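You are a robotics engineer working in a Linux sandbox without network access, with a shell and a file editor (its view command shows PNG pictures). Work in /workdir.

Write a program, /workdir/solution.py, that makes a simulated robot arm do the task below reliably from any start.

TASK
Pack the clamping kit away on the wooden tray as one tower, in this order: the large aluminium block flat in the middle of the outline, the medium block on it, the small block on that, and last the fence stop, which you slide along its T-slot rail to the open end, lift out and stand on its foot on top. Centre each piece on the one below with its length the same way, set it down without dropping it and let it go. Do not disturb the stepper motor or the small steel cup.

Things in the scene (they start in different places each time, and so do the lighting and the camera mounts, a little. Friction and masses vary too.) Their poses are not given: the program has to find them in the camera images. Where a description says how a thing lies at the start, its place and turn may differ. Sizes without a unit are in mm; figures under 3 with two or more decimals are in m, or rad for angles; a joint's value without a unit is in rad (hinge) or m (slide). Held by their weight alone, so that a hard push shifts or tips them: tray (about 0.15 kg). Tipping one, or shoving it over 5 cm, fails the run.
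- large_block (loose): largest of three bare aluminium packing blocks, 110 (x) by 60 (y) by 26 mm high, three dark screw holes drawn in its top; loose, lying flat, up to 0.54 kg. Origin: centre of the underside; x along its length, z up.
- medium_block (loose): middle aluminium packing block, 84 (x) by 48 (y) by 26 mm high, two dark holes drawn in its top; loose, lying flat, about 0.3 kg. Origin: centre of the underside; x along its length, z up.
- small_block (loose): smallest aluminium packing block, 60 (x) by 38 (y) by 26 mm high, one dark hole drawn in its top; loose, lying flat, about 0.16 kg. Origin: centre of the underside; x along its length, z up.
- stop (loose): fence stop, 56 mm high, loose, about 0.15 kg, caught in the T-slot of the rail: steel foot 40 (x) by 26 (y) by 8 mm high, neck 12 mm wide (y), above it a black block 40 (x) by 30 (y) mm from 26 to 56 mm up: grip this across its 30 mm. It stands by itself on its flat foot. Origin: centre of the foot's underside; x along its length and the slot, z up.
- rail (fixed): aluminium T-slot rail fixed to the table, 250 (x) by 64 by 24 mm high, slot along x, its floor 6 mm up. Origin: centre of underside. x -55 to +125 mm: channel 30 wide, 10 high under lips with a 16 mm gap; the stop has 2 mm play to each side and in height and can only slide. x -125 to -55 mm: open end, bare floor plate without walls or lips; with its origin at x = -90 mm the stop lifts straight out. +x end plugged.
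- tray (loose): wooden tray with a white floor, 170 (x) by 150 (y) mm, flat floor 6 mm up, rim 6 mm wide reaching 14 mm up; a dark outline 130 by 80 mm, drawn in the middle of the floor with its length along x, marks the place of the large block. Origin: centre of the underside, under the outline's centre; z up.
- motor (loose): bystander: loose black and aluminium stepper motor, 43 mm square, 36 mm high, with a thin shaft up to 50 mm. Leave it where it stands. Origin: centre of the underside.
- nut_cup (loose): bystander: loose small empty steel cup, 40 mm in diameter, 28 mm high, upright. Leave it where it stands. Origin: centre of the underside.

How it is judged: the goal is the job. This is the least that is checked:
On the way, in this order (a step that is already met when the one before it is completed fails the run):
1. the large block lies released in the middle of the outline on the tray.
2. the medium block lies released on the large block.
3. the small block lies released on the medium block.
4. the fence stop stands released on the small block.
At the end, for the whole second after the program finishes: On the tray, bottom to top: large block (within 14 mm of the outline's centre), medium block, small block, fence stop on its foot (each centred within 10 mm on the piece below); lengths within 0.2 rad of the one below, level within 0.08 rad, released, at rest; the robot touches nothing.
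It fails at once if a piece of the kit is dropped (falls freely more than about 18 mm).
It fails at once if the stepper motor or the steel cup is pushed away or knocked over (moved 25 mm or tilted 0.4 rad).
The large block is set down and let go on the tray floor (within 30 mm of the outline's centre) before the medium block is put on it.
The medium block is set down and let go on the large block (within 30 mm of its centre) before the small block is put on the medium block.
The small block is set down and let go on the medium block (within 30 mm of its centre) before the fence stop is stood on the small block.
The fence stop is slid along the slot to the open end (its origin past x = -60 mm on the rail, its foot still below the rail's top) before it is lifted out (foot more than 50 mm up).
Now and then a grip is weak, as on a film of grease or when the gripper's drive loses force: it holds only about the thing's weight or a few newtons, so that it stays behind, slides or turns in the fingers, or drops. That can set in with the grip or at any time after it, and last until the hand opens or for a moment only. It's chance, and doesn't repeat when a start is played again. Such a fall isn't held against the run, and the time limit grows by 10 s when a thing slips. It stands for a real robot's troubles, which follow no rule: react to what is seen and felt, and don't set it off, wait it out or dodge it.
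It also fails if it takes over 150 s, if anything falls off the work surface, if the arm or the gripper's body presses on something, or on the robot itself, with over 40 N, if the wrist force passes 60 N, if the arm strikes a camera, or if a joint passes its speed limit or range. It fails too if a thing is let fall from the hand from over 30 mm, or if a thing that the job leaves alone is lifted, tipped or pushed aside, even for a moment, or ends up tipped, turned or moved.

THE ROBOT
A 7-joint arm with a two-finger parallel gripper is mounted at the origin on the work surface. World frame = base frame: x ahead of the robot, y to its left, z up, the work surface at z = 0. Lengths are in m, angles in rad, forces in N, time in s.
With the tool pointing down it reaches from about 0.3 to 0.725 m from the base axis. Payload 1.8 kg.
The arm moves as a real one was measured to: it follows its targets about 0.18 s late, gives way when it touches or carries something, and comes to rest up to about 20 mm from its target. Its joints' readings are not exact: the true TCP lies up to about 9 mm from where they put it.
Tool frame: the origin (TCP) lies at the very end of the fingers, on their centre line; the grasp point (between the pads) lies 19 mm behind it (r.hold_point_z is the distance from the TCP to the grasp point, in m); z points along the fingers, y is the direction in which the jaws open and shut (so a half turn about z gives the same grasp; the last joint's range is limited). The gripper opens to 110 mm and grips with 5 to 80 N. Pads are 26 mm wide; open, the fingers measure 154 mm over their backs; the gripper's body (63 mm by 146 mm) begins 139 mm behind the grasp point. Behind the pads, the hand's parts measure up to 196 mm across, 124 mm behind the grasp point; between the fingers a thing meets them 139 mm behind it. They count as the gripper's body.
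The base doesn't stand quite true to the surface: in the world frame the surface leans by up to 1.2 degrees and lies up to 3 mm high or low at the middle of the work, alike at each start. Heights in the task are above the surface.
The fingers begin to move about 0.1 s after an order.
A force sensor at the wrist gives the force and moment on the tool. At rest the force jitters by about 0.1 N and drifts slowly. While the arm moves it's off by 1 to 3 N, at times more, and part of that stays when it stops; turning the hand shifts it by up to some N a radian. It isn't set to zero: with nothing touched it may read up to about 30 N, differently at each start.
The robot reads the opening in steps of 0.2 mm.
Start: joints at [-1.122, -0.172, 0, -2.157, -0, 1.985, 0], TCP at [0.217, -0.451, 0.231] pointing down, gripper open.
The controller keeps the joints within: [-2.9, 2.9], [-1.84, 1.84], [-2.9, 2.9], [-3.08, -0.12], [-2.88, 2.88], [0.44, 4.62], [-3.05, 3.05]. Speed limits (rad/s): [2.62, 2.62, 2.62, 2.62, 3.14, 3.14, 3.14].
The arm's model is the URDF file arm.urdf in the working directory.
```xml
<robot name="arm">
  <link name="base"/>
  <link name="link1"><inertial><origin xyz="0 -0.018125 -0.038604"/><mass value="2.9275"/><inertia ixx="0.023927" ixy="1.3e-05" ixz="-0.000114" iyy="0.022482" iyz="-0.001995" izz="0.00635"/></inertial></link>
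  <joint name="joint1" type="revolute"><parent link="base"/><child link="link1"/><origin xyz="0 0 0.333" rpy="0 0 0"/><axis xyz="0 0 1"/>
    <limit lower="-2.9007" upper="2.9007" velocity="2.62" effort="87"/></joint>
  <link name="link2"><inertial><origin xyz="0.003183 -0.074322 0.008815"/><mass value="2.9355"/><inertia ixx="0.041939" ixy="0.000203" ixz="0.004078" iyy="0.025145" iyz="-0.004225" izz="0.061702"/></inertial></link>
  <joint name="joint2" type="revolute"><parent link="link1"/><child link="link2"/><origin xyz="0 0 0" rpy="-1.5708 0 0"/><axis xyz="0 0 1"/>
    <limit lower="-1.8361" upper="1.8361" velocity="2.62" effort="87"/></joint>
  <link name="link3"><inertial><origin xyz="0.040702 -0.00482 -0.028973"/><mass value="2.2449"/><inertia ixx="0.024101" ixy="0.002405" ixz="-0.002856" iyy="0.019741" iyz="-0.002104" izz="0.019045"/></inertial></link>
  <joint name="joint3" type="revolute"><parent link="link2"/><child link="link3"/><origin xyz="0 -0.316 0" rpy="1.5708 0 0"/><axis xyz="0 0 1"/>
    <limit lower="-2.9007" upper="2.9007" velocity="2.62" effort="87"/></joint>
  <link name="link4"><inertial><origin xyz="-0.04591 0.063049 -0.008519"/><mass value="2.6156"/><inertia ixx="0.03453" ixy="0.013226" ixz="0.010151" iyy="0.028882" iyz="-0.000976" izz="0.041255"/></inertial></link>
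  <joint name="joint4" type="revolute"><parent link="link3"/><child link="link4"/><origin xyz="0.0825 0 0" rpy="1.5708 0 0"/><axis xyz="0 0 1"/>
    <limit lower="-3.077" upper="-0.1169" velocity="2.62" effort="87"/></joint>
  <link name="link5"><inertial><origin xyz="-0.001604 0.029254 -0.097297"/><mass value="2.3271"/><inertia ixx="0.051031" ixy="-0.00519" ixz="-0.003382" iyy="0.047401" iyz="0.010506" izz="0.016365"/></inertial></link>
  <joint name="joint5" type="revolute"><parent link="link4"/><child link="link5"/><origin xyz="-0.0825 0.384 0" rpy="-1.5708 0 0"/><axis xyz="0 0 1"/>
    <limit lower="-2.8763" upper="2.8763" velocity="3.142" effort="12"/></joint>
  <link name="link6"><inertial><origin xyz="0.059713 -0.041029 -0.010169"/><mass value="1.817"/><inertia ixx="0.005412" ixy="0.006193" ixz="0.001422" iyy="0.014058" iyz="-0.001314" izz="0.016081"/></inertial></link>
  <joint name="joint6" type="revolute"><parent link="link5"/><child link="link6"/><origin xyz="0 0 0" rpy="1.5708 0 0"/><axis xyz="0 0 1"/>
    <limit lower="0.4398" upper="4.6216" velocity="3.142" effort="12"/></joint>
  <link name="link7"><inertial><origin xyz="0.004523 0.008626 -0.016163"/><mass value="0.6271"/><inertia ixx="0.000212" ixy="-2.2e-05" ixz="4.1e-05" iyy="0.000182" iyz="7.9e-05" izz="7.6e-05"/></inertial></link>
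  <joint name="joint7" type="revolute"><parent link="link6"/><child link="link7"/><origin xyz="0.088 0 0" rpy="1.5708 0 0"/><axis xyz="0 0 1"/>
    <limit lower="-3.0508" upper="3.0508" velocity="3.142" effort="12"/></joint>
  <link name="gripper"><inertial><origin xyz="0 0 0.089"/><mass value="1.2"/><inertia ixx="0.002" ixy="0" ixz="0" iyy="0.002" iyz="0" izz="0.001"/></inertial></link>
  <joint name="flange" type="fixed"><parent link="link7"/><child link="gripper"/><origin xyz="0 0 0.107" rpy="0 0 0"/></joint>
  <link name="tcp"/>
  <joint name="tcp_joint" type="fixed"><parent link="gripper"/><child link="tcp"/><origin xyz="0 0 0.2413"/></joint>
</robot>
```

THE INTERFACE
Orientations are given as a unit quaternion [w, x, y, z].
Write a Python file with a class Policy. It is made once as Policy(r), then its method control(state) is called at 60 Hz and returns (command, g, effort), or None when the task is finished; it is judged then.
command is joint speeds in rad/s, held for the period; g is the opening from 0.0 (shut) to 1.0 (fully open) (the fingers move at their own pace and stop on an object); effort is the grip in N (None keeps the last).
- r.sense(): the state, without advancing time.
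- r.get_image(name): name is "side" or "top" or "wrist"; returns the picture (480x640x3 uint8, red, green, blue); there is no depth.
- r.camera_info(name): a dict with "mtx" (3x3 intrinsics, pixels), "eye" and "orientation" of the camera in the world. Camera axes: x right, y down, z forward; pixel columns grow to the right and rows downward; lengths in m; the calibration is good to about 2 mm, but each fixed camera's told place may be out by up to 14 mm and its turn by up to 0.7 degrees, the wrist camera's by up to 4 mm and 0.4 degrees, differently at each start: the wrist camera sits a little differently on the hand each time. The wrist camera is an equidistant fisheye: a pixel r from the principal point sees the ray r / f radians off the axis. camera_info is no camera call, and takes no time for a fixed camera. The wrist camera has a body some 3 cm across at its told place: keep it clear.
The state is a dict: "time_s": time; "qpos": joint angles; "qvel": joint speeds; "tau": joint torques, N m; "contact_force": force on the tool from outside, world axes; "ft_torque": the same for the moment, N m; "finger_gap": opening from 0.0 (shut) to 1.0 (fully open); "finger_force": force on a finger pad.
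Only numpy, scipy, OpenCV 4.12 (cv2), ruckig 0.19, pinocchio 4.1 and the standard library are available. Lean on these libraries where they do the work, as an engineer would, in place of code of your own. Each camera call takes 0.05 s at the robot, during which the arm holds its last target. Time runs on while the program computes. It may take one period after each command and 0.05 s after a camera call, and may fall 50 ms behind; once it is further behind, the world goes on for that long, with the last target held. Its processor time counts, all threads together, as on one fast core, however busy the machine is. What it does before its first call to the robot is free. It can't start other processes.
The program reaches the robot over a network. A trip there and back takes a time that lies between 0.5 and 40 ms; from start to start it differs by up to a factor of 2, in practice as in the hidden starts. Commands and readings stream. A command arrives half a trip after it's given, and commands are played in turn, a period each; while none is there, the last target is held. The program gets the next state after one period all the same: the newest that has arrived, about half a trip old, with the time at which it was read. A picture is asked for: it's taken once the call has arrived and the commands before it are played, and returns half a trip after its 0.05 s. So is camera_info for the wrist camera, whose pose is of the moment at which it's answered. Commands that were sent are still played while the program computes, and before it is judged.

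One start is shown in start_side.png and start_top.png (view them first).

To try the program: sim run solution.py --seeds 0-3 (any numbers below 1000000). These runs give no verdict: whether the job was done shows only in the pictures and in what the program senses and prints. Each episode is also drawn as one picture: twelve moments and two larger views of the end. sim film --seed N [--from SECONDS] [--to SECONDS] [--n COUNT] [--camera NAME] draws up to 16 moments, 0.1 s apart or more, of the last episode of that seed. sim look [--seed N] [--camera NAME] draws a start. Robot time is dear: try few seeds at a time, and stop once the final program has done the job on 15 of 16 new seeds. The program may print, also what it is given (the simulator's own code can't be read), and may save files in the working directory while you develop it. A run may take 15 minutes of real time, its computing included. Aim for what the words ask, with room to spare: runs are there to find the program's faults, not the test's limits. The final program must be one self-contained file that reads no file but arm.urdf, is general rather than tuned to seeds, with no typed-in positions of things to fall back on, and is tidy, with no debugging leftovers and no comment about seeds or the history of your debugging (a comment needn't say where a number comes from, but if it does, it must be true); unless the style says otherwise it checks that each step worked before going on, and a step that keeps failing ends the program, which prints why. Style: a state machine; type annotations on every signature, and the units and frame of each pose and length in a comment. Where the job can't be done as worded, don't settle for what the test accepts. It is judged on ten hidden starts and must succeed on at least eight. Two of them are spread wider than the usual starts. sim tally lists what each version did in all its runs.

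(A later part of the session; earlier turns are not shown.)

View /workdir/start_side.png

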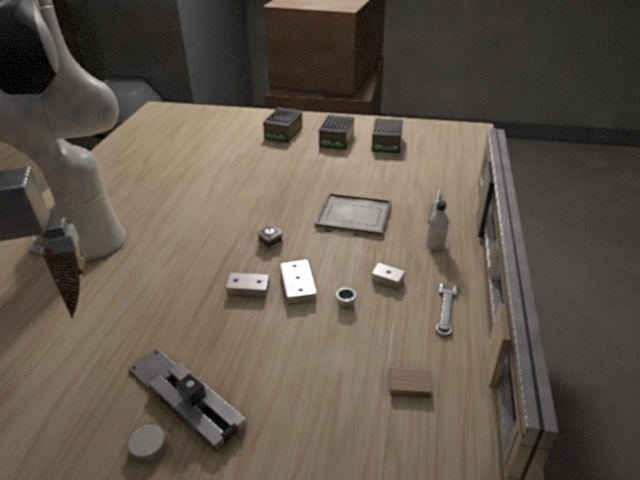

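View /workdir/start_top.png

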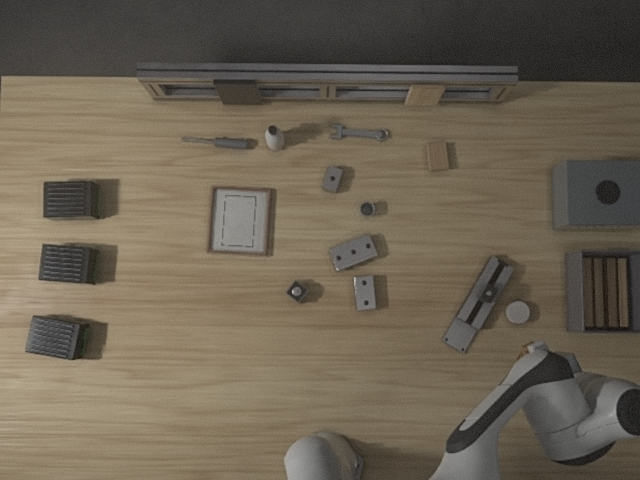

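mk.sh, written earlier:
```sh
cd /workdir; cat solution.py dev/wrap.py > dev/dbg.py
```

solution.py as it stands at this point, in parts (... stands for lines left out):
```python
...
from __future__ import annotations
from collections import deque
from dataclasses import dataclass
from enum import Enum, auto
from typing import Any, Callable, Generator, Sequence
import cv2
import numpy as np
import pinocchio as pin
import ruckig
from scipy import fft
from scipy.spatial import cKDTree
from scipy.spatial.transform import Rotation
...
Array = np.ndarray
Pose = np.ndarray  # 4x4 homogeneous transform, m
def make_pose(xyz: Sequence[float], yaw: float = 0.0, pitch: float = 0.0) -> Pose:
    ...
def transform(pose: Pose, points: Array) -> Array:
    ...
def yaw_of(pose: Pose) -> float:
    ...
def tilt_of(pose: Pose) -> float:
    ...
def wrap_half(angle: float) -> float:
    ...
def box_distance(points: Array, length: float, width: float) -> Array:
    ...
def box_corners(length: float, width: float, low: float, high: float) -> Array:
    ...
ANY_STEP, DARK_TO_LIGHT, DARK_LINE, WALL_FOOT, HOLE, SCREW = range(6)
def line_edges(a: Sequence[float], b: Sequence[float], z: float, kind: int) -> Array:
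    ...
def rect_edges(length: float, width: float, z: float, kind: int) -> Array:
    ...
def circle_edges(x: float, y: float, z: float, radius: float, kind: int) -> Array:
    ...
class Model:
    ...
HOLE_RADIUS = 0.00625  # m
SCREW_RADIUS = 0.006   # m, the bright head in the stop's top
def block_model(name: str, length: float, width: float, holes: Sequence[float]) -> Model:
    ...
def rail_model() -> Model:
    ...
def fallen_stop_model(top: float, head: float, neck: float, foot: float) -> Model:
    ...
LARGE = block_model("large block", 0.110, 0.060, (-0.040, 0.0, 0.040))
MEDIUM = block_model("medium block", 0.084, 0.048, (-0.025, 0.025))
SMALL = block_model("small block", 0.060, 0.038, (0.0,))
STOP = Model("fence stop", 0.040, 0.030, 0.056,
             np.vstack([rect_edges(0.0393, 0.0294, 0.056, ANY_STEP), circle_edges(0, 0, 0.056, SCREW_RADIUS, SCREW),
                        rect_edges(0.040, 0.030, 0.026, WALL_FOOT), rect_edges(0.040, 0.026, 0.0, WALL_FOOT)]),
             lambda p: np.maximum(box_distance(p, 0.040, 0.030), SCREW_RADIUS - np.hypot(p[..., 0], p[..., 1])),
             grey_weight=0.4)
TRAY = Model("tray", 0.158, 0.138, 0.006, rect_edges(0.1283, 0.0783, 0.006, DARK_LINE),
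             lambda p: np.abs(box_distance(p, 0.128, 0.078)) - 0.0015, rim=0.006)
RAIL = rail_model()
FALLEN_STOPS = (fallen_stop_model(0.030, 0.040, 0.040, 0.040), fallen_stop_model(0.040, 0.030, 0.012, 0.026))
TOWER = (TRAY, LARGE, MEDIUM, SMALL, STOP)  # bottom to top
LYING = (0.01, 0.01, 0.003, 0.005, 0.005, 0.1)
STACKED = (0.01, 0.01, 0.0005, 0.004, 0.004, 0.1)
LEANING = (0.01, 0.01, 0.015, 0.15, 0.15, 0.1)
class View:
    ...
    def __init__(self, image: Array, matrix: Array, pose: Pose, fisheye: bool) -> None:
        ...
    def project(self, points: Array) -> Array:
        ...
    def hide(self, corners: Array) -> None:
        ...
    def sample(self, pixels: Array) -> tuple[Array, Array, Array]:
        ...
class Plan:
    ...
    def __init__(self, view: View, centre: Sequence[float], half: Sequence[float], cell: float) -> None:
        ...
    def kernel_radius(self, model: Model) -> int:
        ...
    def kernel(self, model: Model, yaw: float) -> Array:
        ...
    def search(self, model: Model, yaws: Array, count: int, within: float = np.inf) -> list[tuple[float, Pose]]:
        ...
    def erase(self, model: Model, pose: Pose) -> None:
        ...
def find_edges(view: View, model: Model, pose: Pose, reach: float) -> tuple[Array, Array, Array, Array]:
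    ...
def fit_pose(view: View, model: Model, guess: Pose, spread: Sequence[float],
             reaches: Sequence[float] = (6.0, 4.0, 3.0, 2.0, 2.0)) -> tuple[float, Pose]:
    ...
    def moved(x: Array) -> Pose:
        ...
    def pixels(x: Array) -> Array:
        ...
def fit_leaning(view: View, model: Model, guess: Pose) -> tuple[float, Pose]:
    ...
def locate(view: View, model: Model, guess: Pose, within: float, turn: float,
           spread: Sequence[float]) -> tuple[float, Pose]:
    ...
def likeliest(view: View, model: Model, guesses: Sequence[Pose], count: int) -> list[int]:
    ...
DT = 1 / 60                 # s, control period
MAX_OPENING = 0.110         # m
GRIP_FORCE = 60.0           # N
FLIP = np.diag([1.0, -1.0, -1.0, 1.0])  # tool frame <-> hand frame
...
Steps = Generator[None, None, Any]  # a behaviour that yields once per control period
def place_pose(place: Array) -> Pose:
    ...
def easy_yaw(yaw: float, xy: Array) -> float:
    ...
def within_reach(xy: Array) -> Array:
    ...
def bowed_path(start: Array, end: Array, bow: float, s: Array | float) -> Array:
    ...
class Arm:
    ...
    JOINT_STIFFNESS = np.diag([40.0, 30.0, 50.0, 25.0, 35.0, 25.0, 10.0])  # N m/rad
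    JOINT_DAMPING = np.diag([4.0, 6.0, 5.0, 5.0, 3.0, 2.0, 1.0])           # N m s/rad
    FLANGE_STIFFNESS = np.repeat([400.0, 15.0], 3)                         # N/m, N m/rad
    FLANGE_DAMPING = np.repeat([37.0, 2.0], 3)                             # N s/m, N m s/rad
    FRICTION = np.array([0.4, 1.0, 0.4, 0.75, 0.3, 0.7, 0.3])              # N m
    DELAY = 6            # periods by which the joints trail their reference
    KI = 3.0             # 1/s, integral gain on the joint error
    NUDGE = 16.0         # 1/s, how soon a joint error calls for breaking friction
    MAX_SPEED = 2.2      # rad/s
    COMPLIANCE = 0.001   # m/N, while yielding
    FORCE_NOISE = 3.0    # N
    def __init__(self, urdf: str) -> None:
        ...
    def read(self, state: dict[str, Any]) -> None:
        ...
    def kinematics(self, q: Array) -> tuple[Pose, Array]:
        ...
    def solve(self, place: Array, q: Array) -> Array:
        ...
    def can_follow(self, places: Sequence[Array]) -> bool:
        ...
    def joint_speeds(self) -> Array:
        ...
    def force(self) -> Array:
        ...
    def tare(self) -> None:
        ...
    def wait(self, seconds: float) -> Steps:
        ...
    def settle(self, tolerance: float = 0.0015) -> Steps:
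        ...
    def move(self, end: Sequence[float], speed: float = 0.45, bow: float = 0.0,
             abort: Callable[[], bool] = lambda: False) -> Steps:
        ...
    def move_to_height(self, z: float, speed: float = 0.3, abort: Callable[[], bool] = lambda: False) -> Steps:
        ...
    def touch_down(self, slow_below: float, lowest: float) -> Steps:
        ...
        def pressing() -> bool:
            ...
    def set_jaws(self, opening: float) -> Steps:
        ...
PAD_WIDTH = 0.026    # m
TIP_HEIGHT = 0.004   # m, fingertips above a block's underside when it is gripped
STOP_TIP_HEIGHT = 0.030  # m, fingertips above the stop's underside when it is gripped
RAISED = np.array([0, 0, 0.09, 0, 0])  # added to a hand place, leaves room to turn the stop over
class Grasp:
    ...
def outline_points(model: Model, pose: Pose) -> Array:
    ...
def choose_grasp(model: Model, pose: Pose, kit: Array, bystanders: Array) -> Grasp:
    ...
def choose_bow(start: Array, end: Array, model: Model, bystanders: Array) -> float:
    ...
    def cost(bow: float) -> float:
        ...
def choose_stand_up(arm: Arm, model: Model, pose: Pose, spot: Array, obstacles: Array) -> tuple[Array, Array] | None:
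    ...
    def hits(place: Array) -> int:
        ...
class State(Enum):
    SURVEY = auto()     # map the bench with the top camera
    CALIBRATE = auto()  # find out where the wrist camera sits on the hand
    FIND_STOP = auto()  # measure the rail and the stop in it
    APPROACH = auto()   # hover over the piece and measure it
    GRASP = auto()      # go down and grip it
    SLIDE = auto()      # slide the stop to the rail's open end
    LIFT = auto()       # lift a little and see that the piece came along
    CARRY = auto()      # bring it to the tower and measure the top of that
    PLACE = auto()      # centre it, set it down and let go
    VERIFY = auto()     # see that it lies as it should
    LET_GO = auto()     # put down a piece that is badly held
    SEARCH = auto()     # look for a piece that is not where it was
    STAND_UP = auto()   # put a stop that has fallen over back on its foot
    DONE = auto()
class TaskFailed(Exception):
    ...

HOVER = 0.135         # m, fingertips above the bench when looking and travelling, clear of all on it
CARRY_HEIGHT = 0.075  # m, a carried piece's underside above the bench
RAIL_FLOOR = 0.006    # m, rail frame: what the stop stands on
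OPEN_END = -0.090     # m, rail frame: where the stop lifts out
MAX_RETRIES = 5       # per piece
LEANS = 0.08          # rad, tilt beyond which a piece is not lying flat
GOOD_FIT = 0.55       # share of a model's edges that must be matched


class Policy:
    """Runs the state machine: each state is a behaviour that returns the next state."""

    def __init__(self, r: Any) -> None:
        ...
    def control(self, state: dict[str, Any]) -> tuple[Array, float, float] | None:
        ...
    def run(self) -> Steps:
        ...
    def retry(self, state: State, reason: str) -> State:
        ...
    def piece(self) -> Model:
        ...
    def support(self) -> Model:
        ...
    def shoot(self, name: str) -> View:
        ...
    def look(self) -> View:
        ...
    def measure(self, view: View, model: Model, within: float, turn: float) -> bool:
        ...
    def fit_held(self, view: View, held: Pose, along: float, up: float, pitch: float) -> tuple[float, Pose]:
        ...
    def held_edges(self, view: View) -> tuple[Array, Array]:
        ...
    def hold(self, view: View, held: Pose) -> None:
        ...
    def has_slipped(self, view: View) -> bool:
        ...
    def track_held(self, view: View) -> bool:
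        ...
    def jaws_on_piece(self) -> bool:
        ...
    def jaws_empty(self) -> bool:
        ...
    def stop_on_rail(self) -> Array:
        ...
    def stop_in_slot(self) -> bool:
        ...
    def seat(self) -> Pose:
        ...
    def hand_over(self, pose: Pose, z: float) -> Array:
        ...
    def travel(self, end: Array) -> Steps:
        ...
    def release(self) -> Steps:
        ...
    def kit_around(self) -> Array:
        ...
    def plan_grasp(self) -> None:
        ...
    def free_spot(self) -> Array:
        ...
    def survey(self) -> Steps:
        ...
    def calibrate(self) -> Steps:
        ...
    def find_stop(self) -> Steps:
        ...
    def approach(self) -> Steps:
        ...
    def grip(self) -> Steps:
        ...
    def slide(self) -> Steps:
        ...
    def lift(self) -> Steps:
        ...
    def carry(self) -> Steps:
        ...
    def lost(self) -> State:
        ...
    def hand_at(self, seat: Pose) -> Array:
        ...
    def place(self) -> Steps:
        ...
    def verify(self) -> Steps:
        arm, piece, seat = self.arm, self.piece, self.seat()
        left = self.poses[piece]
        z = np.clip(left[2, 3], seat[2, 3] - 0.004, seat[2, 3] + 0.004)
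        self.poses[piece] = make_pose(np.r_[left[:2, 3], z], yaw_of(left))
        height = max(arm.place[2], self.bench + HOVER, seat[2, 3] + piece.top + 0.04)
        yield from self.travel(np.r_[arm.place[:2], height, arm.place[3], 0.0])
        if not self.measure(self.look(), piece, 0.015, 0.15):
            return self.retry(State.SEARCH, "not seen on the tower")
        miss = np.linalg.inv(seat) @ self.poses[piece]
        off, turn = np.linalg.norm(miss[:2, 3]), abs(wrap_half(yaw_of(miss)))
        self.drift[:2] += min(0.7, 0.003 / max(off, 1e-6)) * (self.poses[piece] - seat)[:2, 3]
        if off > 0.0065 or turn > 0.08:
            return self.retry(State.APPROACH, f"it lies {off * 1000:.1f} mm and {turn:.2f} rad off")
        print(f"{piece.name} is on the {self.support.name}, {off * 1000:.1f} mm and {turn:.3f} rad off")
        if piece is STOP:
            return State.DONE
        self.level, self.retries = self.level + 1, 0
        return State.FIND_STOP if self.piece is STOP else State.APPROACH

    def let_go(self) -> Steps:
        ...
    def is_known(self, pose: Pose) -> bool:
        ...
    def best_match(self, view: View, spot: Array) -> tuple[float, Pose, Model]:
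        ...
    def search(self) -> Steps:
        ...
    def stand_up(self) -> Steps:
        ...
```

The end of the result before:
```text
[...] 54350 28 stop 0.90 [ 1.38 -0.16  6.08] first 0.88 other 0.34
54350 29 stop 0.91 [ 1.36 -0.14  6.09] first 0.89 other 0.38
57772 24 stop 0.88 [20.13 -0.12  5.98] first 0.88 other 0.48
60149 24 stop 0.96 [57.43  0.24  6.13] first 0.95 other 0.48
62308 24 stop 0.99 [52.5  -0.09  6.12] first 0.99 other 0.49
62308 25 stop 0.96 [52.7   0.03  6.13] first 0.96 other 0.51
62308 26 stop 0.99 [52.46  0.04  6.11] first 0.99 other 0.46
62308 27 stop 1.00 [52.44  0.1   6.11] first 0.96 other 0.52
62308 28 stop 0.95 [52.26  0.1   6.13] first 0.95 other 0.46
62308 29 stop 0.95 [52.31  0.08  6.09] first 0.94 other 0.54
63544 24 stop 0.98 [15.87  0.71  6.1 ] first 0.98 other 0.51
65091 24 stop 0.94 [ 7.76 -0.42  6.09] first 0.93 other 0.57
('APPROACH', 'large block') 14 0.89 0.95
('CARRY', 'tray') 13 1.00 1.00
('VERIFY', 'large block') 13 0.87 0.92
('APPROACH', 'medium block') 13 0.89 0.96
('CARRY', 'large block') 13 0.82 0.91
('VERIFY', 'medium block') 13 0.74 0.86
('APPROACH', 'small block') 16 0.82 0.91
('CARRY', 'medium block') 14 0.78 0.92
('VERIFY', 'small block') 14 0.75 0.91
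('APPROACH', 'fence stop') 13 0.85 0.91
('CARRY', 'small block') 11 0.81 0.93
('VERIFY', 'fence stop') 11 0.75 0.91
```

```bash
cd /workdir; sed -i 's/GOOD_FIT = 0.55 /GOOD_FIT = 0.6  /; s/off > 0.0065 or turn > 0.08/off > 0.0065 or turn > 0.1/' solution.py; awk 'length>120{print FILENAME": "FNR": "length}' solution.py; wc -l solution.py; sed -n '/state machine$/,$p' solution.py
```

```bash
cd /workdir; sh dev/mk.sh; cat dev/dbg.py - > dev/inj.py <<'E'


_Q=Policy
class Policy(_Q):
    def plan_grasp(s):
        super().plan_grasp()
        if s.retries==0 and s.level<3: s.grasp=Grasp(make_pose(((0,.03,-.024)[s.level],0,.004)),s.piece.width,s.piece.width+.016)
    def control(s,st):
        o=super().control(st)
        if o is None: return o
        if s.state.name!=getattr(s,'ps',None): s.ps=s.state.name;s.t0=s.t
        if s.ps=='CARRY' and s.retries==0 and s.level<3 and 1<s.t-s.t0<(0,1.25,1.8)[s.level]: return o[0],o[1],(0,8.,5.)[s.level]
        return o
E
sim run dev/inj.py --seeds 46 | tee /tmp/o.txt; cut -c1-130 dev/data/$(grep -oP 'id \K\d+' /tmp/o.txt).txt | head -70
```

```text
solution.py: 268: 125
solution.py: 345: 123
solution.py: 905: 127
1223 solution.py
# ----------------------------------------------------------------------------------- state machine

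class State(Enum):
    SURVEY = auto()     # map the bench with the top camera
    CALIBRATE = auto()  # find out where the wrist camera sits on the hand
    FIND_STOP = auto()  # measure the rail and the stop in it
    APPROACH = auto()   # hover over the piece and measure it
    GRASP = auto()      # go down and grip it
    SLIDE = auto()      # slide the stop to the rail's open end
    LIFT = auto()       # lift a little and see that the piece came along
    CARRY = auto()      # bring it to the tower and measure the top of that
    PLACE = auto()      # centre it, set it down and let go
    VERIFY = auto()     # see that it lies as it should
    LET_GO = auto()     # put down a piece that is badly held
    SEARCH = auto()     # look for a piece that is not where it was
    STAND_UP = auto()   # put a stop that has fallen over back on its foot
    DONE = auto()


class TaskFailed(Exception):
    """A step keeps failing, or the job cannot be finished."""


HOVER = 0.135         # m, fingertips above the bench when looking and travelling, clear of all on it
CARRY_HEIGHT = 0.075  # m, a carried piece's underside above the bench
RAIL_FLOOR = 0.006    # m, rail frame: what the stop stands on
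OPEN_END = -0.090     # m, rail frame: where the stop lifts out
MAX_RETRIES = 5       # per piece
LEANS = 0.08          # rad, tilt beyond which a piece is not lying flat
GOOD_FIT = 0.6        # share of a model's edges that must be matched


class Policy:
    """Runs the state machine: each state is a behaviour that returns the next state."""

    def __init__(self, r: Any) -> None:
        self.robot = r
        self.arm = Arm("arm.urdf")
        self.poses: dict[Model, Pose] = {}   # world: where each thing was last seen
        self.measured: set[Model] = set()    # things whose pose comes from the wrist camera
        self.bystanders = np.zeros((0, 2))   # m, world: points on everything that is not of the kit
        self.bench = 0.0                     # m, world: height of the bench where the work is
        self.camera_shift = np.zeros(3)      # m, hand frame: wrist camera's true less its told place
        self.drift = np.zeros(3)             # m, world: where pieces have come to lie, less where they were aimed
        self.level = 1                       # index in TOWER of the piece being worked on
        self.retries = 0
        self.grasp = Grasp(np.eye(4), 0.0, MAX_OPENING)
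        self.held = np.eye(4)                # the gripped piece in the hand frame
        self.held_look = np.zeros((0, 2)), np.zeros(0)  # how it looks there, see held_edges
        self.lying_as: Model = STOP          # how the last search found the piece lying
        self.steps = self.run()

    def control(self, state: dict[str, Any]) -> tuple[Array, float, float] | None:
        self.arm.read(state)
        try:
            next(self.steps)
        except StopIteration:
            return None
        return self.arm.joint_speeds(), self.arm.opening / MAX_OPENING, GRIP_FORCE

    def run(self) -> Steps:
        behaviours = {State.SURVEY: self.survey, State.CALIBRATE: self.calibrate, State.FIND_STOP: self.find_stop,
                      State.APPROACH: self.approach, State.GRASP: self.grip, State.SLIDE: self.slide,
                      State.LIFT: self.lift, State.CARRY: self.carry, State.PLACE: self.place,
                      State.VERIFY: self.verify, State.LET_GO: self.let_go, State.SEARCH: self.search,
                      State.STAND_UP: self.stand_up}
        self.state = State.SURVEY
        try:
            while self.state is not State.DONE:
                self.state = yield from behaviours[self.state]()
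            print("The tower stands.")
        except TaskFailed as failure:
            print(f"Giving up in {self.state.name}: {failure}")
        yield from self.arm.wait(0.3)

    def retry(self, state: State, reason: str) -> State:
        """Count a failed step and go on with state, unless this piece has failed too often."""
        self.retries += 1
        if self.retries > MAX_RETRIES:
            raise TaskFailed(f"{self.piece.name}: {reason}, after {MAX_RETRIES} retries")
        print(f"{self.piece.name}: {reason}; going on with {state.name}")
        return state

    @property
    def piece(self) -> Model:
        return TOWER[self.level]

    @property
    def support(self) -> Model:
        return TOWER[self.level - 1]

    # ---- looking

    def shoot(self, name: str) -> View:
        """A picture from the named camera, posed as the robot tells it."""
        image, info = self.robot.get_image(name), self.robot.camera_info(name)
        turn = Rotation.from_quat(np.roll(info["orientation"], -1)).as_matrix()
        pose = pin.SE3(turn, np.array(info["eye"], float)).homogeneous
        return View(image, np.array(info["mtx"]), pose, name == "wrist")

    def look(self) -> View:
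        """A wrist picture with the camera's place corrected and the hand's own parts masked."""
        view, hand = self.shoot("wrist"), self.arm.pose
        view.pose[:3, 3] += hand[:3, :3] @ self.camera_shift
        for side in (-1, 1):
            finger = [(x * PAD_WIDTH / 2, side * (self.arm.gap / 2 + y), z) for x in (-1, 1)
                      for y, z in ((0, 0), (0.003, 0), (0, 0.13), (0.045, 0.13))]
            view.hide(transform(hand, np.array(finger)))
        view.clear[int(0.85 * len(view.clear)):] = 0  # the gripper's body
        return view

    def measure(self, view: View, model: Model, within: float, turn: float) -> bool:
        """Update a thing's pose from a search up to within (m) and turn (rad) around it; False if unseen."""
        pose = self.poses[model]
        if model in self.measured:
            quality, found = locate(view, model, pose, within, turn, STACKED)
        else:
            quality, found = 0.0, pose
            for z in self.bench + np.array([0.0, 0.009, -0.009]):  # the bench's height there is not known yet
                if quality < 0.85:
                    match = locate(view, model, make_pose(np.r_[pose[:2, 3], z], yaw_of(pose)), within, turn, LYING)
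                    quality, found = max(match, (quality, found), key=lambda fit: fit[0])
        if quality < (0.75 if model is TRAY else GOOD_FIT):
            return False
        if model not in self.measured:
            # The top camera is out by much the same for everything, so the rest of its map moves along.
            shift = found[:2, 3] - pose[:2, 3]
            for other in self.poses.keys() - self.measured:
                self.poses[other][:2, 3] += shift
            self.bystanders += shift
            self.measured.add(model)
        self.poses[model] = found
        return True

    def fit_held(self, view: View, held: Pose, along: float, up: float, pitch: float) -> tuple[float, Pose]:
        """Fit the piece from a guess held (hand frame); returns (share matched, pose in the hand frame).

        The jaws leave it free only to shift along (m) and up (m) and to pitch (rad), by about these amounts.
        """
        lengthwise = abs(held[0, 0]) > abs(held[0, 1])
        spread = (along, 0.002, up, 0.002, pitch, 0.005) if lengthwise else (0.002, along, up, pitch, 0.002, 0.005)
        quality, pose = fit_pose(view, self.piece, self.arm.pose @ held, spread)
        return quality, np.linalg.inv(self.arm.pose) @ pose

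    def held_edges(self, view: View) -> tuple[Array, Array]:
        """Where the held piece's edges are (px), and how well each would show a slip: round marks best."""
        found, normals, contrast, _ = find_edges(view, self.piece, self.arm.pose @ self.held, 3.0)
        kind = self.piece.edges[:, 5]
        return found, contrast * np.abs(normals[:, 1]) * np.select([kind >= HOLE, kind == ANY_STEP], [1.0, 0.15])

    def hold(self, view: View, held: Pose) -> None:
        """Note that the piece is at held (hand frame), and how that looks."""
        self.held = held
        self.held_look = self.held_edges(view)

    def has_slipped(self, view: View) -> bool:
        """Whether the piece has moved in the hand: while it is firmly held, its marks stay on the same pixels."""
        (before, weights), (now, seen) = self.held_look, self.held_edges(view)
        same = (np.linalg.norm(now - before, axis=1) < 1.1) & (seen > 0)
        return bool(weights @ same <= 0.5 * weights.sum())

    def track_held(self, view: View) -> bool:
        """Bring the piece's pose in the hand up to date; False if it has slipped and cannot be made out."""
        if not self.has_slipped(view):
            return True
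        pads = make_pose((0, 0, 0.012))
        guesses = [pads @ make_pose((x, 0, z), 0, pitch) @ np.linalg.inv(pads) @ self.held
                   for pitch in np.arange(-0.9, 0.91, 0.1) for z in (0, -0.006, -0.012, -0.018)
                   for x in (-0.005, 0, 0.005)]
        starts = [self.held] + [guesses[i] for i in likeliest(view, self.piece, self.arm.pose @ np.array(guesses), 6)]
        quality, held = max((self.fit_held(view, start, 0.01, 0.005, 0.03) for start in starts), key=lambda fit: fit[0])
        if quality > GOOD_FIT:
            self.hold(view, held)
        return quality > GOOD_FIT

    def jaws_on_piece(self) -> bool:
        """Whether the jaws stand at the piece's width, less what the pads give."""
        return bool(-0.011 < self.arm.gap - self.grasp.span < 0.003)

    def jaws_empty(self) -> bool:
        return bool(self.arm.gap < self.grasp.span / 2)

    def stop_on_rail(self) -> Array:
        """The stop's origin (m) in the rail's frame."""
        return (np.linalg.inv(self.poses[RAIL]) @ self.poses[STOP])[:3, 3]

    def stop_in_slot(self) -> bool:
        x, y, z = self.stop_on_rail()
        return bool(OPEN_END + 0.006 < x < RAIL.length / 2 and abs(y) < 0.01 and z < 0.018)

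    def seat(self) -> Pose:
        """Where the piece belongs (world): on the middle of its support's top."""
        return self.poses[self.support] @ make_pose((0, 0, self.support.top))

    # ---- moving

    def hand_over(self, pose: Pose, z: float) -> Array:
        """The upright hand place over pose (world), lined up with it, at height z (m, world)."""
        return np.r_[pose[:2, 3], z, easy_yaw(yaw_of(pose), pose[:2, 3]), 0.0]

    def travel(self, end: Array) -> Steps:
        """Bring the empty hand, wide open, to the hand place end, clear of everything on the bench."""
        arm = self.arm
        arm.yielding = False
        clear = min(end[2], self.bench + HOVER)
        if arm.place[2] < clear - 0.005:
            yield from arm.move_to_height(clear)
        arm.opening = MAX_OPENING
        yield from arm.move(end)
        yield from arm.settle(0.003)

    def release(self) -> Steps:
        """Open the jaws just clear of the piece and draw them back along the fingers."""
        arm = self.arm
        yield from arm.set_jaws(self.grasp.opening)
        arm.yielding = False
        yield from arm.move(arm.place + np.r_[0.05 * place_pose(arm.place)[:3, 2], 0, 0], 0.25)

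    def kit_around(self) -> Array:
        """Points (n, 3; m, world) around the tops of the kit, tray and rail, the present piece aside."""
        return np.vstack([outline_points(model, pose) for model, pose in self.poses.items() if model is not self.piece])

    def plan_grasp(self) -> None:
        pose = self.poses[self.piece]
        if self.piece is STOP:
            self.grasp = Grasp(make_pose((0, 0, STOP_TIP_HEIGHT)), STOP.width, STOP.width + 0.024)
        else:
            kit = self.kit_around()
            self.grasp = choose_grasp(self.piece, pose, kit[kit[:, 2] > pose[2, 3] + TIP_HEIGHT, :2], self.bystanders)

    def free_spot(self) -> Array:
        """The nearest place (m, world) where the bench is clear for the piece and the fingers."""
        here = self.arm.place[:2]
        spots = np.array([within_reach(here + (x, y)) for x in np.arange(-0.3, 0.3, 0.02) for y in np.arange(-0.3, 0.3, 0.02)])
        room = cKDTree(np.vstack([self.kit_around()[:, :2], self.bystanders])).query(spots)[0]
        awkward = np.maximum(np.abs(np.linalg.norm(spots, axis=1) - 0.5) - 0.13, 0)
        cost = np.linalg.norm(spots - here, axis=1) + 3 * awkward + 20 * np.maximum(0.095 - room, 0)
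        return spots[cost.argmin()]

    # ---- states

    def survey(self) -> Steps:
        for _ in range(3):
            yield
            view = self.shoot("top")
            plan = Plan(view, (0.5, 0.0, 0.02), (0.36, 0.68), 0.004)
            missing = []
            for model in (TRAY, RAIL, LARGE, MEDIUM, SMALL):
                fits = []
                for score, pose in plan.search(model, np.arange(0, model.symmetry, 0.016 / model.length), 3):
                    eye, face = view.pose[:3, 3], pose[:3, 3] + (0, 0, model.top)
                    face = eye + (face - eye) * (eye[2] - model.top) / (eye[2] - face[2])  # down onto the bench
                    pose = make_pose((face[0], face[1], 0.0), yaw_of(pose))
                    quality, pose = fit_pose(view, model, pose, (0.003, 0.003, 0.001, 0.001, 0.001, 0.05), (2.0, 2.0))
                    fits.append((score + 0.5 * quality, pose))
                score, self.poses[model] = max(fits, key=lambda fit: fit[0])
                plan.erase(model, self.poses[model])
                if score < 0.85:
                    missing.append(model.name)
            if not missing:
                rest = cv2.morphologyEx((plan.features[0] > 0.3).astype(np.uint8), cv2.MORPH_OPEN, np.ones((2, 2)))
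                self.bystanders = plan.points[rest > 0, :2] - plan.cell / 2
                return State.CALIBRATE
        raise TaskFailed(f"the top camera does not show the {', '.join(missing)}")

    def calibrate(self) -> Steps:
        """See the first piece with the hand turned two ways: the camera's offset turns with the hand."""
        self.plan_grasp()
        end = self.hand_over(self.poses[self.piece] @ self.grasp.pose, self.bench + HOVER + 0.005)
        aside = -np.copysign(np.pi / 2, end[3] - np.arctan2(end[1], end[0]))
        seen, turns = [], []
        for turn in (aside, 0.0):
            yield from self.travel(np.r_[self.poses[self.piece][:2, 3], end[2], end[3] + turn, 0.0])
            if not self.measure(self.look(), self.piece, 0.045, 0.12):
                return self.retry(State.CALIBRATE, "not seen from the wrist")
            seen.append(self.poses[self.piece][:2, 3])
            turns.append(self.arm.pose[:2, :2])
            self.bench = self.poses[self.piece][2, 3]
        self.camera_shift[:2] = np.clip(np.linalg.solve(turns[0] - turns[1], seen[1] - seen[0]), -0.007, 0.007)
        return State.APPROACH

    def find_stop(self) -> Steps:
        aside = make_pose((-0.03 * (self.retries % 3), 0, 0))  # a second try looks from elsewhere
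        yield from self.travel(self.hand_over(self.poses[RAIL] @ aside, self.bench + HOVER + 0.015))
        view = self.look()
        if not self.measure(view, RAIL, 0.035, 0.05):
            return self.retry(State.FIND_STOP, "the rail is not seen from the wrist")
        guesses = [self.poses[RAIL] @ make_pose((x, 0, RAIL_FLOOR)) for x in np.arange(-0.12, 0.11, 0.002)]
        quality, pose = max((fit_pose(view, STOP, guesses[i], STACKED) for i in likeliest(view, STOP, guesses, 8)),
                            key=lambda fit: fit[0])
        if quality < GOOD_FIT:
            return self.retry(State.FIND_STOP, "not seen in the rail")
        self.poses[STOP] = pose
        self.measured.add(STOP)
        return State.APPROACH

    def approach(self) -> Steps:
        self.plan_grasp()
        pose = self.poses[self.piece]
        height = max(self.bench + HOVER, pose[2, 3] + self.piece.top + 0.05)
        yield from self.travel(self.hand_over(pose @ self.grasp.pose, height))
        view = self.look()
        if tilt_of(pose) > LEANS:
            quality, self.poses[self.piece] = fit_leaning(view, self.piece, pose)
            seen = quality > GOOD_FIT
        else:
            seen = self.measure(view, self.piece, 0.025, 0.15)
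        if not seen:
            return self.retry(State.SEARCH, "not where it was")
        return State.GRASP

    def grip(self) -> Steps:
        arm, piece = self.arm, self.piece
        arm.opening = self.grasp.opening
        pose = self.poses[piece]
        yaw = arm.place[3] + wrap_half(yaw_of(pose @ self.grasp.pose) - arm.place[3])
        above = pose[2, 3] + piece.top + 0.018
        yield from arm.move(np.r_[(pose @ self.grasp.pose)[:2, 3], above, yaw, 0.0], 0.3)
        yield from arm.settle()
        quality, closer = fit_pose(self.look(), piece, pose, STACKED)
        if quality > GOOD_FIT:
            self.poses[piece] = pose = closer
        hand = pose @ self.grasp.pose
        yield from arm.move(np.r_[hand[:2, 3], above - 0.005, yaw + wrap_half(yaw_of(hand) - yaw), 0.0], 0.1)
        yield from arm.settle(0.001)

        # Beside a block that lies flat on the bench, the fingertips feel for the bench and back off.
        feel = piece is not STOP and abs(pose[2, 3] - self.bench) < 0.012 and tilt_of(pose) < LEANS
        if (yield from arm.touch_down(hand[2, 3] + 0.004, hand[2, 3] - (0.016 if feel else 0.0))):
            early = arm.place[2] - pose[2, 3]
            if early > self.grasp.pose[2, 3] + 0.01:
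                yield from arm.move_to_height(above)
                return self.retry(State.APPROACH, "the fingers met something on the way down")
            if feel and early < 0.007:
                pose[2, 3] += early
                if self.retries == 0:
                    self.bench = pose[2, 3]
                    self.camera_shift[2] += early if piece is LARGE else 0.0
            yield from arm.move_to_height(arm.place[2] + TIP_HEIGHT, 0.05)
            yield from arm.settle(0.001)
        yield from arm.set_jaws(0.0)
        yield from arm.wait(0.1)
        # The jaws have centred the piece and squared it up; only its pitch between them is left.
        held = np.linalg.inv(arm.pose) @ pose
        quarter_turns = round(yaw_of(held) / (np.pi / 2))
        held = (make_pose((held[0, 3], 0, held[2, 3]), 0, np.arctan2(held[0, 2], held[2, 2]))
                @ make_pose((0, 0, 0), quarter_turns * np.pi / 2))
        view = self.look()
        quality, held = self.fit_held(view, held, 0.003, *((0.005, 0.05) if tilt_of(pose) > LEANS else (0.0002, 0.002)))
        if not self.jaws_on_piece() or quality < 0.4:
            yield from self.release()
            return self.retry(State.SEARCH, "it is not between the pads as it should be")
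        self.hold(view, held)
        return State.SLIDE if piece is STOP and self.stop_in_slot() else State.LIFT

    def slide(self) -> Steps:
        arm = self.arm
        step = (OPEN_END - self.stop_on_rail()[0]) * self.poses[RAIL][:3, 0]
        arm.tare()
        free = yield from arm.move(arm.place + np.r_[step, 0, 0], 0.08,
                                   abort=lambda: np.linalg.norm(arm.force()) > 25 or self.jaws_empty())
        yield from arm.settle(0.003)
        self.poses[STOP] = arm.pose @ self.held
        if not free or self.has_slipped(self.look()):
            arm.place[:3] = arm.pose[:3, 3]
            yield from self.release()
            return self.retry(State.FIND_STOP, "it jammed or stayed behind in the slot")
        if self.stop_in_slot():
            return self.retry(State.SLIDE, "not at the open end yet")
        return State.LIFT

    def lift(self) -> Steps:
        arm = self.arm
        self.poses[self.piece] = arm.pose @ self.held
        arm.tare()
        free = yield from arm.move_to_height(arm.place[2] + 0.014, 0.08, lambda: arm.force()[2] < -20)
        arm.yielding = not free
        yield from arm.settle(0.004)
        if not free or self.jaws_empty() or self.has_slipped(self.look()):
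            return self.retry(State.LET_GO, "it did not come up with the hand")
        if arm.pad_force < 0.5 * GRIP_FORCE:
            return self.retry(State.LET_GO, "the grip has lost its force")
        return State.CARRY

    def carry(self) -> Steps:
        arm, seat = self.arm, self.seat()
        height = max(self.bench + CARRY_HEIGHT, seat[2, 3] + 0.025) - self.held[2, 3]
        yaw = easy_yaw(yaw_of(seat) - yaw_of(self.held), seat[:2, 3])
        back = max(0.083, (self.piece.length + self.support.length) / 2 - 0.02)  # m, to see past the piece
        height += 0.015 * (self.retries % 3)  # a second try sees it in another light
        end = np.r_[within_reach(seat[:2, 3] - back * np.array([np.cos(yaw), np.sin(yaw)])), height, yaw, 0.0]
        bow = choose_bow(arm.place, end, self.piece, self.bystanders)
        raised = yield from arm.move_to_height(height, 0.25, self.jaws_empty)
        if raised and (yield from arm.move(end, 0.35, bow, self.jaws_empty)):
            yield from arm.settle(0.003)
        if self.jaws_empty():
            return self.lost()
        view = self.look()
        if not self.track_held(view):
            return self.retry(State.LET_GO, "cannot make out how it lies in the hand")
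        body = box_corners(self.piece.length + 0.004, self.piece.width + 0.004, 0.0, self.piece.top)
        view.hide(transform(arm.pose @ self.held, body))
        within = 0.015 if self.support in self.measured and not self.retries else 0.04
        if not self.measure(view, self.support, within, 0.12 + 0.05 * self.retries):
            return self.retry(State.CARRY, f"the {self.support.name} is not seen")
        return State.PLACE

    def lost(self) -> State:
        """The piece has fallen from the hand."""
        self.poses[self.piece] = self.arm.pose @ self.held
        self.poses[self.piece][2, 3] = self.bench
        return self.retry(State.SEARCH, "it slipped out of the fingers")

    def hand_at(self, seat: Pose) -> Array:
        """The hand place that puts the held piece level at seat (world)."""
        up = self.held[:3, 2]
        pitch = -np.arctan2(up[0], up[2])
        pitch = pitch if abs(pitch) > 0.05 else 0.0
        levelled = make_pose((0, 0, 0), 0, pitch) @ self.held
        yaw = self.arm.place[3] + wrap_half(yaw_of(seat) - yaw_of(levelled) - self.arm.place[3])
        return np.r_[seat[:3, 3] - self.drift - transform(make_pose((0, 0, 0), yaw), levelled[:3, 3]), yaw, pitch]

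    def place(self) -> Steps:
        arm = self.arm
        for _ in range(3):
            end = self.hand_at(self.seat())
            if (yield from arm.move(end + (0, 0, 0.015, 0, 0), 0.2, abort=self.jaws_empty)):
                yield from arm.settle(0.001)
            if self.jaws_empty():
                return self.lost()
            self.track_held(self.look())
            if np.all(np.abs(self.hand_at(self.seat()) - end) < (0.0015, 0.0015, 0.006, 0.03, 0.07)):
                break
        landed = yield from arm.touch_down(end[2] + 0.007, end[2] - 0.035)
        if self.jaws_empty():
            return self.lost()
        if not landed:
            return self.retry(State.CARRY, f"the {self.support.name} is not felt under it")
        self.poses[self.piece] = arm.pose @ self.held
        yield from self.release()
        return State.VERIFY

    def verify(self) -> Steps:
        arm, piece, seat = self.arm, self.piece, self.seat()
        left = self.poses[piece]
        z = np.clip(left[2, 3], seat[2, 3] - 0.004, seat[2, 3] + 0.004)
        self.poses[piece] = make_pose(np.r_[left[:2, 3], z], yaw_of(left))
        height = max(arm.place[2], self.bench + HOVER, seat[2, 3] + piece.top + 0.04)
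        yield from self.travel(np.r_[arm.place[:2], height, arm.place[3], 0.0])
        if not self.measure(self.look(), piece, 0.015, 0.15):
            return self.retry(State.SEARCH, "not seen on the tower")
        miss = np.linalg.inv(seat) @ self.poses[piece]
        off, turn = np.linalg.norm(miss[:2, 3]), abs(wrap_half(yaw_of(miss)))
        self.drift[:2] += min(0.7, 0.003 / max(off, 1e-6)) * (self.poses[piece] - seat)[:2, 3]
        if off > 0.0065 or turn > 0.1:
            return self.retry(State.APPROACH, f"it lies {off * 1000:.1f} mm and {turn:.2f} rad off")
        print(f"{piece.name} is on the {self.support.name}, {off * 1000:.1f} mm and {turn:.3f} rad off")
        if piece is STOP:
            return State.DONE
        self.level, self.retries = self.level + 1, 0
        return State.FIND_STOP if self.piece is STOP else State.APPROACH

    def let_go(self) -> Steps:
        """Lower a badly held piece: back where it came from if it has barely left, else on a clear spot."""
        arm = self.arm
        floor = self.poses[self.piece][2, 3] - self.held[2, 3]  # m, world: the hand's height when it was gripped
        if np.linalg.norm((arm.pose @ self.held - self.poses[self.piece])[:3, 3]) > 0.03:
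            yield from arm.move(np.r_[self.free_spot(), arm.place[2:]], 0.2, abort=self.jaws_empty)
            if self.jaws_empty():
                return self.lost()
            floor = self.bench - 0.015
        yield from arm.touch_down(floor + 0.04, floor)
        self.poses[self.piece][:2, 3] = (arm.pose @ self.held)[:2, 3]
        yield from self.release()
        return State.SEARCH

    def is_known(self, pose: Pose) -> bool:
        """Whether a match at pose (world) is really a bystander or another piece of the kit."""
        if np.linalg.norm(self.bystanders - pose[:2, 3], axis=1).min(initial=np.inf) < 0.01:
            return True
        for model in self.poses.keys() - {self.piece, TRAY, RAIL}:
            local = transform(np.linalg.inv(self.poses[model]), pose[:3, 3])
            if box_distance(local, model.length, model.width) < 0 and local[2] < model.top / 2:
                return True
        return False

    def best_match(self, view: View, spot: Array) -> tuple[float, Pose, Model]:
        """The likeliest sighting of the piece near spot (m, world), as (merit, pose in the world, how it lies)."""
        seat = self.seat()[:3, 3]
        layers = (((*spot, self.bench), 0.2), ((*spot, self.bench + LARGE.top), 0.15), (seat, 0.1))  # middle, reach: m
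        best: tuple[float, Pose, Model] = (0.0, np.eye(4), self.piece)
        for model in (STOP, *FALLEN_STOPS) if self.piece is STOP else (self.piece,):
            for middle, half in layers:
                plan = Plan(view, np.add(middle, (0, 0, model.top)), (half, half), 0.002)
                for score, guess in plan.search(model, np.arange(0, model.symmetry, 0.007 / model.length), 3):
                    if score < 0.4 or self.is_known(guess):
                        continue
                    quality, pose = fit_leaning(view, model, guess)
                    merit = quality + 0.4 * score - 0.1 * (tilt_of(pose) > LEANS)
                    if merit > best[0] and quality > 0.65 and pose[2, 3] > self.bench - 0.012:
                        best = merit, pose, model
        return best

    def search(self) -> Steps:
        piece = self.piece
        spot = self.poses[piece][:2, 3]
        bearing = np.arctan2(spot[1], spot[0])
        best: tuple[float, Pose, Model] = (0.0, np.eye(4), piece)
        for turn, back in ((0.0, 0.08), (1.3, 0.08), (-1.3, 0.08), (0.0, 0.2), (0.0, -0.05)):  # rad, m
            heading = np.array([np.cos(bearing + turn), np.sin(bearing + turn)])
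            yield from self.travel(np.r_[within_reach(spot - back * heading), self.bench + 0.17, bearing + turn, 0.0])
            best = max(best, self.best_match(self.look(), spot), key=lambda match: match[0])
            if best[0] > 1.15:
                break
        if best[0] < 0.95:
            raise TaskFailed(f"the {piece.name} cannot be found lying in a way that it can be picked up")
        _, self.poses[piece], self.lying_as = best
        self.measured.add(piece)
        return State.APPROACH if self.lying_as is piece else State.STAND_UP

    def stand_up(self) -> Steps:
        arm, model = self.arm, self.lying_as
        yield from self.travel(self.hand_over(self.poses[STOP], self.bench + HOVER))
        quality, pose = locate(self.look(), model, self.poses[STOP], 0.012, 0.15, LYING)
        if quality < GOOD_FIT:
            return self.retry(State.SEARCH, "not where it was")
        spot = self.free_spot()
        bystanders = [np.c_[self.bystanders, np.full(len(self.bystanders), self.bench + z)] for z in (0.02, 0.05)]
        places = choose_stand_up(arm, model, pose, spot, np.vstack([self.kit_around(), *bystanders]))
        if places is None:
            raise TaskFailed("the fence stop has fallen over where the hand cannot stand it up")
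        pick, put = places
        self.grasp = Grasp(np.eye(4), model.width, model.width + 0.02)
        arm.opening = self.grasp.opening
        yield from arm.move(pick + RAISED, 0.3)
        yield from arm.move_to_height(pick[2] + 0.035)
        yield from arm.settle()
        if (yield from arm.touch_down(pick[2] + 0.005, pick[2] - 0.002)):
            yield from arm.move_to_height(arm.place[2] + 0.003, 0.05)
        yield from arm.set_jaws(0.0)
        arm.yielding = False
        kept = self.jaws_on_piece()
        for place in (pick + RAISED, put + RAISED, put + RAISED / 3):
            kept = kept and (yield from arm.move(place, 0.3, abort=self.jaws_empty))
        if kept:
            yield from arm.settle(0.003)
            yield from arm.touch_down(put[2] + 0.008, put[2] - 0.035)
        self.poses[STOP] = make_pose((arm.place[0], arm.place[1], self.bench))
        yield from self.release()
        yield from arm.move_to_height(max(arm.place[2], self.bench + HOVER))
        yield from arm.move(np.r_[arm.place[:4], 0.0], 0.3)
        return State.SEARCH if kept else self.retry(State.SEARCH, "it was not held while being stood up")
```

```text
seed 46: ran (70.53 s, 1.82 s of it while the program computed)
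  peaks (forces smoothed over 0.04 s; joint_speed as a share of its limit): {'wrist_N': 7.8, 'joint_speed': 0.49}
  printed:
    id 41945
    large block is on the tray, 5.2 mm and 0.009 rad off
    medium block is on the large block, 1.1 mm and 0.010 rad off
    small block is on the medium block, 1.0 mm and 0.026 rad off
    fence stop is on the small block, 1.7 mm and 0.006 rad off
    The tower stands.
seed 46 drawn, picture: /workdir/pics/film_22_46.png
1 run
  0.00 SURVEY large block bench 0.0000 
  0.02 CALIBRATE large block bench 0.0000 
  2.84   #1 large block True q0.92 [0.5537 0.1644 0.0038] [-0.002  0.     2.965] d [5.6 7.5 3.9]
  4.69   #2 large block True q0.89 [0.5572 0.1627 0.004 ] [-0.003  0.001  2.969] d [ 3.5 -1.7  0.3]
  4.69 APPROACH large block bench 0.0040 
  5.43   #3 large block True q0.94 [0.5552 0.162  0.0044] [-0.003  0.001  2.966] d [-2.1 -0.7  0.4]
  5.43 GRASP large block bench 0.0040 ([0.03, 0.0, 0.004], 0.0, 0.016, [-2.4, -1.4, 0.0])
 10.24   #5 held q0.88 [29.2 -0.4 -4. ] [-0.     0.001 -3.134] gap 57.3 pad 60.0
 10.24 LIFT large block bench 0.0059 
 11.40   #6 slip False 0.98 of 44.0 gap 57.3 pad 60.0
 11.40 CARRY large block bench 0.0059 
 14.98   #7 slip True 0.15 of 44.0 gap 57.3 pad 60.0
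 14.98   #7 held q0.98 [ 20.6  -0.8 -12.3] [-0.005 -0.465 -3.132] gap 57.3 pad 60.0
 14.98   #7 tray True q1.00 [ 0.5667 -0.3101  0.0081] [-0.001 -0.001  0.222] d [-3.7 -9.   8.3]
 14.98 PLACE large block bench 0.0059 
 17.72   #8 slip False 1.00 of 44.4 gap 57.3 pad 60.0
 19.82 VERIFY large block bench 0.0059 
 22.01   #9 large block True q0.81 [ 0.571  -0.3131  0.0171] [-0.     0.002 -2.929] d [ 2.3 -2.  -1. ]
 22.01 APPROACH medium block bench 0.0059 
 23.48   #10 medium block True q1.00 [ 0.4606 -0.1295  0.0054] [ 0.    -0.001  0.211] d [2.2 1.5 5.4]
 23.48 GRASP medium block bench 0.0059 ([-0.024, 0.0, 0.004], 0.0, 0.016, [-2.4, -1.4, 1.0])
 28.46   #12 held q0.98 [23.8 -0.2 -4.1] [ 0.    -0.001  0.006] gap 45.5 pad 59.9
 28.46 LIFT medium block bench 0.0048 
 29.52   #13 slip False 0.97 of 30.2 gap 45.5 pad 59.9
 29.52 CARRY medium block bench 0.0048 
 31.57   #14 slip True 0.12 of 30.2 gap 45.5 pad 60.0
 31.57   #14 held q0.94 [20.2 -0.3 -8.3] [0.002 0.214 0.007] gap 45.5 pad 60.0
 31.57   #14 large block True q0.88 [ 0.5702 -0.3123  0.0167] [ 0.   -0.   -2.93] d [-0.8  0.8 -0.3]
 31.57 PLACE medium block bench 0.0048 
 33.65   #15 slip False 0.98 of 29.9 gap 45.5 pad 60.0
 36.36 VERIFY medium block bench 0.0048 
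 38.06   #16 medium block True q0.98 [ 0.5706 -0.3134  0.0404] [ 0.    -0.001  0.201] d [ 1.3 -2.  -0.5]
 38.06 APPROACH small block bench 0.0048 
 39.56   #17 small block True q0.97 [ 0.6946 -0.1661  0.0062] [0.    0.    1.108] d [-0.2 -1.8  6.1]
 39.56 GRASP small block bench 0.0048 ([0.0, 0.0, 0.004], 0.0, 0.02, [-2.4, -1.4, 1.0])
 44.25   #19 held q0.94 [ 1.  -0.4 -4.4] [ 0.     0.001 -0.001] gap 35.5 pad 59.8
 44.25 LIFT small block bench 0.0089 
 44.83   #20 slip False 0.99 of 16.6 gap 35.5 pad 59.8
 44.83 CARRY small block bench 0.0089 
 47.07   #21 slip False 0.93 of 16.6 gap 35.5 pad 59.8
 47.07   #21 medium block True q0.95 [ 0.5704 -0.3129  0.0405] [ 0.    -0.002  0.199] d [-0.2  0.5  0.1]
 47.07 PLACE small block bench 0.0089 
 48.14   #22 slip False 0.96 of 16.6 gap 35.5 pad 59.8
 50.49 VERIFY small block bench 0.0089 
 51.21   #23 small block True q0.89 [ 0.5693 -0.3129  0.0653] [-0.    -0.001  0.226] d [ 1.1 -1.8 -0.4]
 51.21 FIND_STOP fence stop bench 0.0089 
 53.29   #24 rail True q0.86 [0.5942 0.27   0.0089] [ 0.001 -0.003 -0.147] d [5.9 6.4 9. ]
 53.29 APPROACH fence stop bench 0.0089 
 54.27   #25 fence stop True q0.90 [0.6335 0.263  0.015 ] [-0.    -0.001 -0.157] d [-0.1 -0.7 -0. ]
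 54.27 GRASP fence stop bench 0.0089 ([0.0, 0.0, 0.03], 0.0, 0.024, [-2.4, -1.4, 1.0])
 58.06   #27 held q0.87 [ -1.3  -0.7 -30.6] [-0.  0. -0.] gap 27.6 pad 60.0
 58.06 SLIDE fence stop bench 0.0089 
 60.13   #29 slip False 0.97 of 15.4 gap 27.6 pad 60.0
 60.13 LIFT fence stop bench 0.0089 
 60.75   #30 slip False 0.97 of 15.4 gap 27.6 pad 60.0
 60.75 CARRY fence stop bench 0.0089 
 64.60   #31 slip False 0.97 of 15.4 gap 27.6 pad 60.0
 64.60   #31 small block True q0.93 [ 0.5689 -0.3131  0.0655] [ 0.    -0.001  0.203] d [-0.4 -0.1  0.2]
 64.60 PLACE fence stop bench 0.0089 
 65.64   #32 slip False 0.97 of 15.4 gap 27.6 pad 60.0
 67.89 VERIFY fence stop bench 0.0089 
 68.46   #33 fence stop True q0.85 [ 0.5702 -0.3119  0.0925] [-0.    -0.     0.209] d [ 2.5 -0.7  0. ]
 68.46 DONE fence stop bench 0.0089
```

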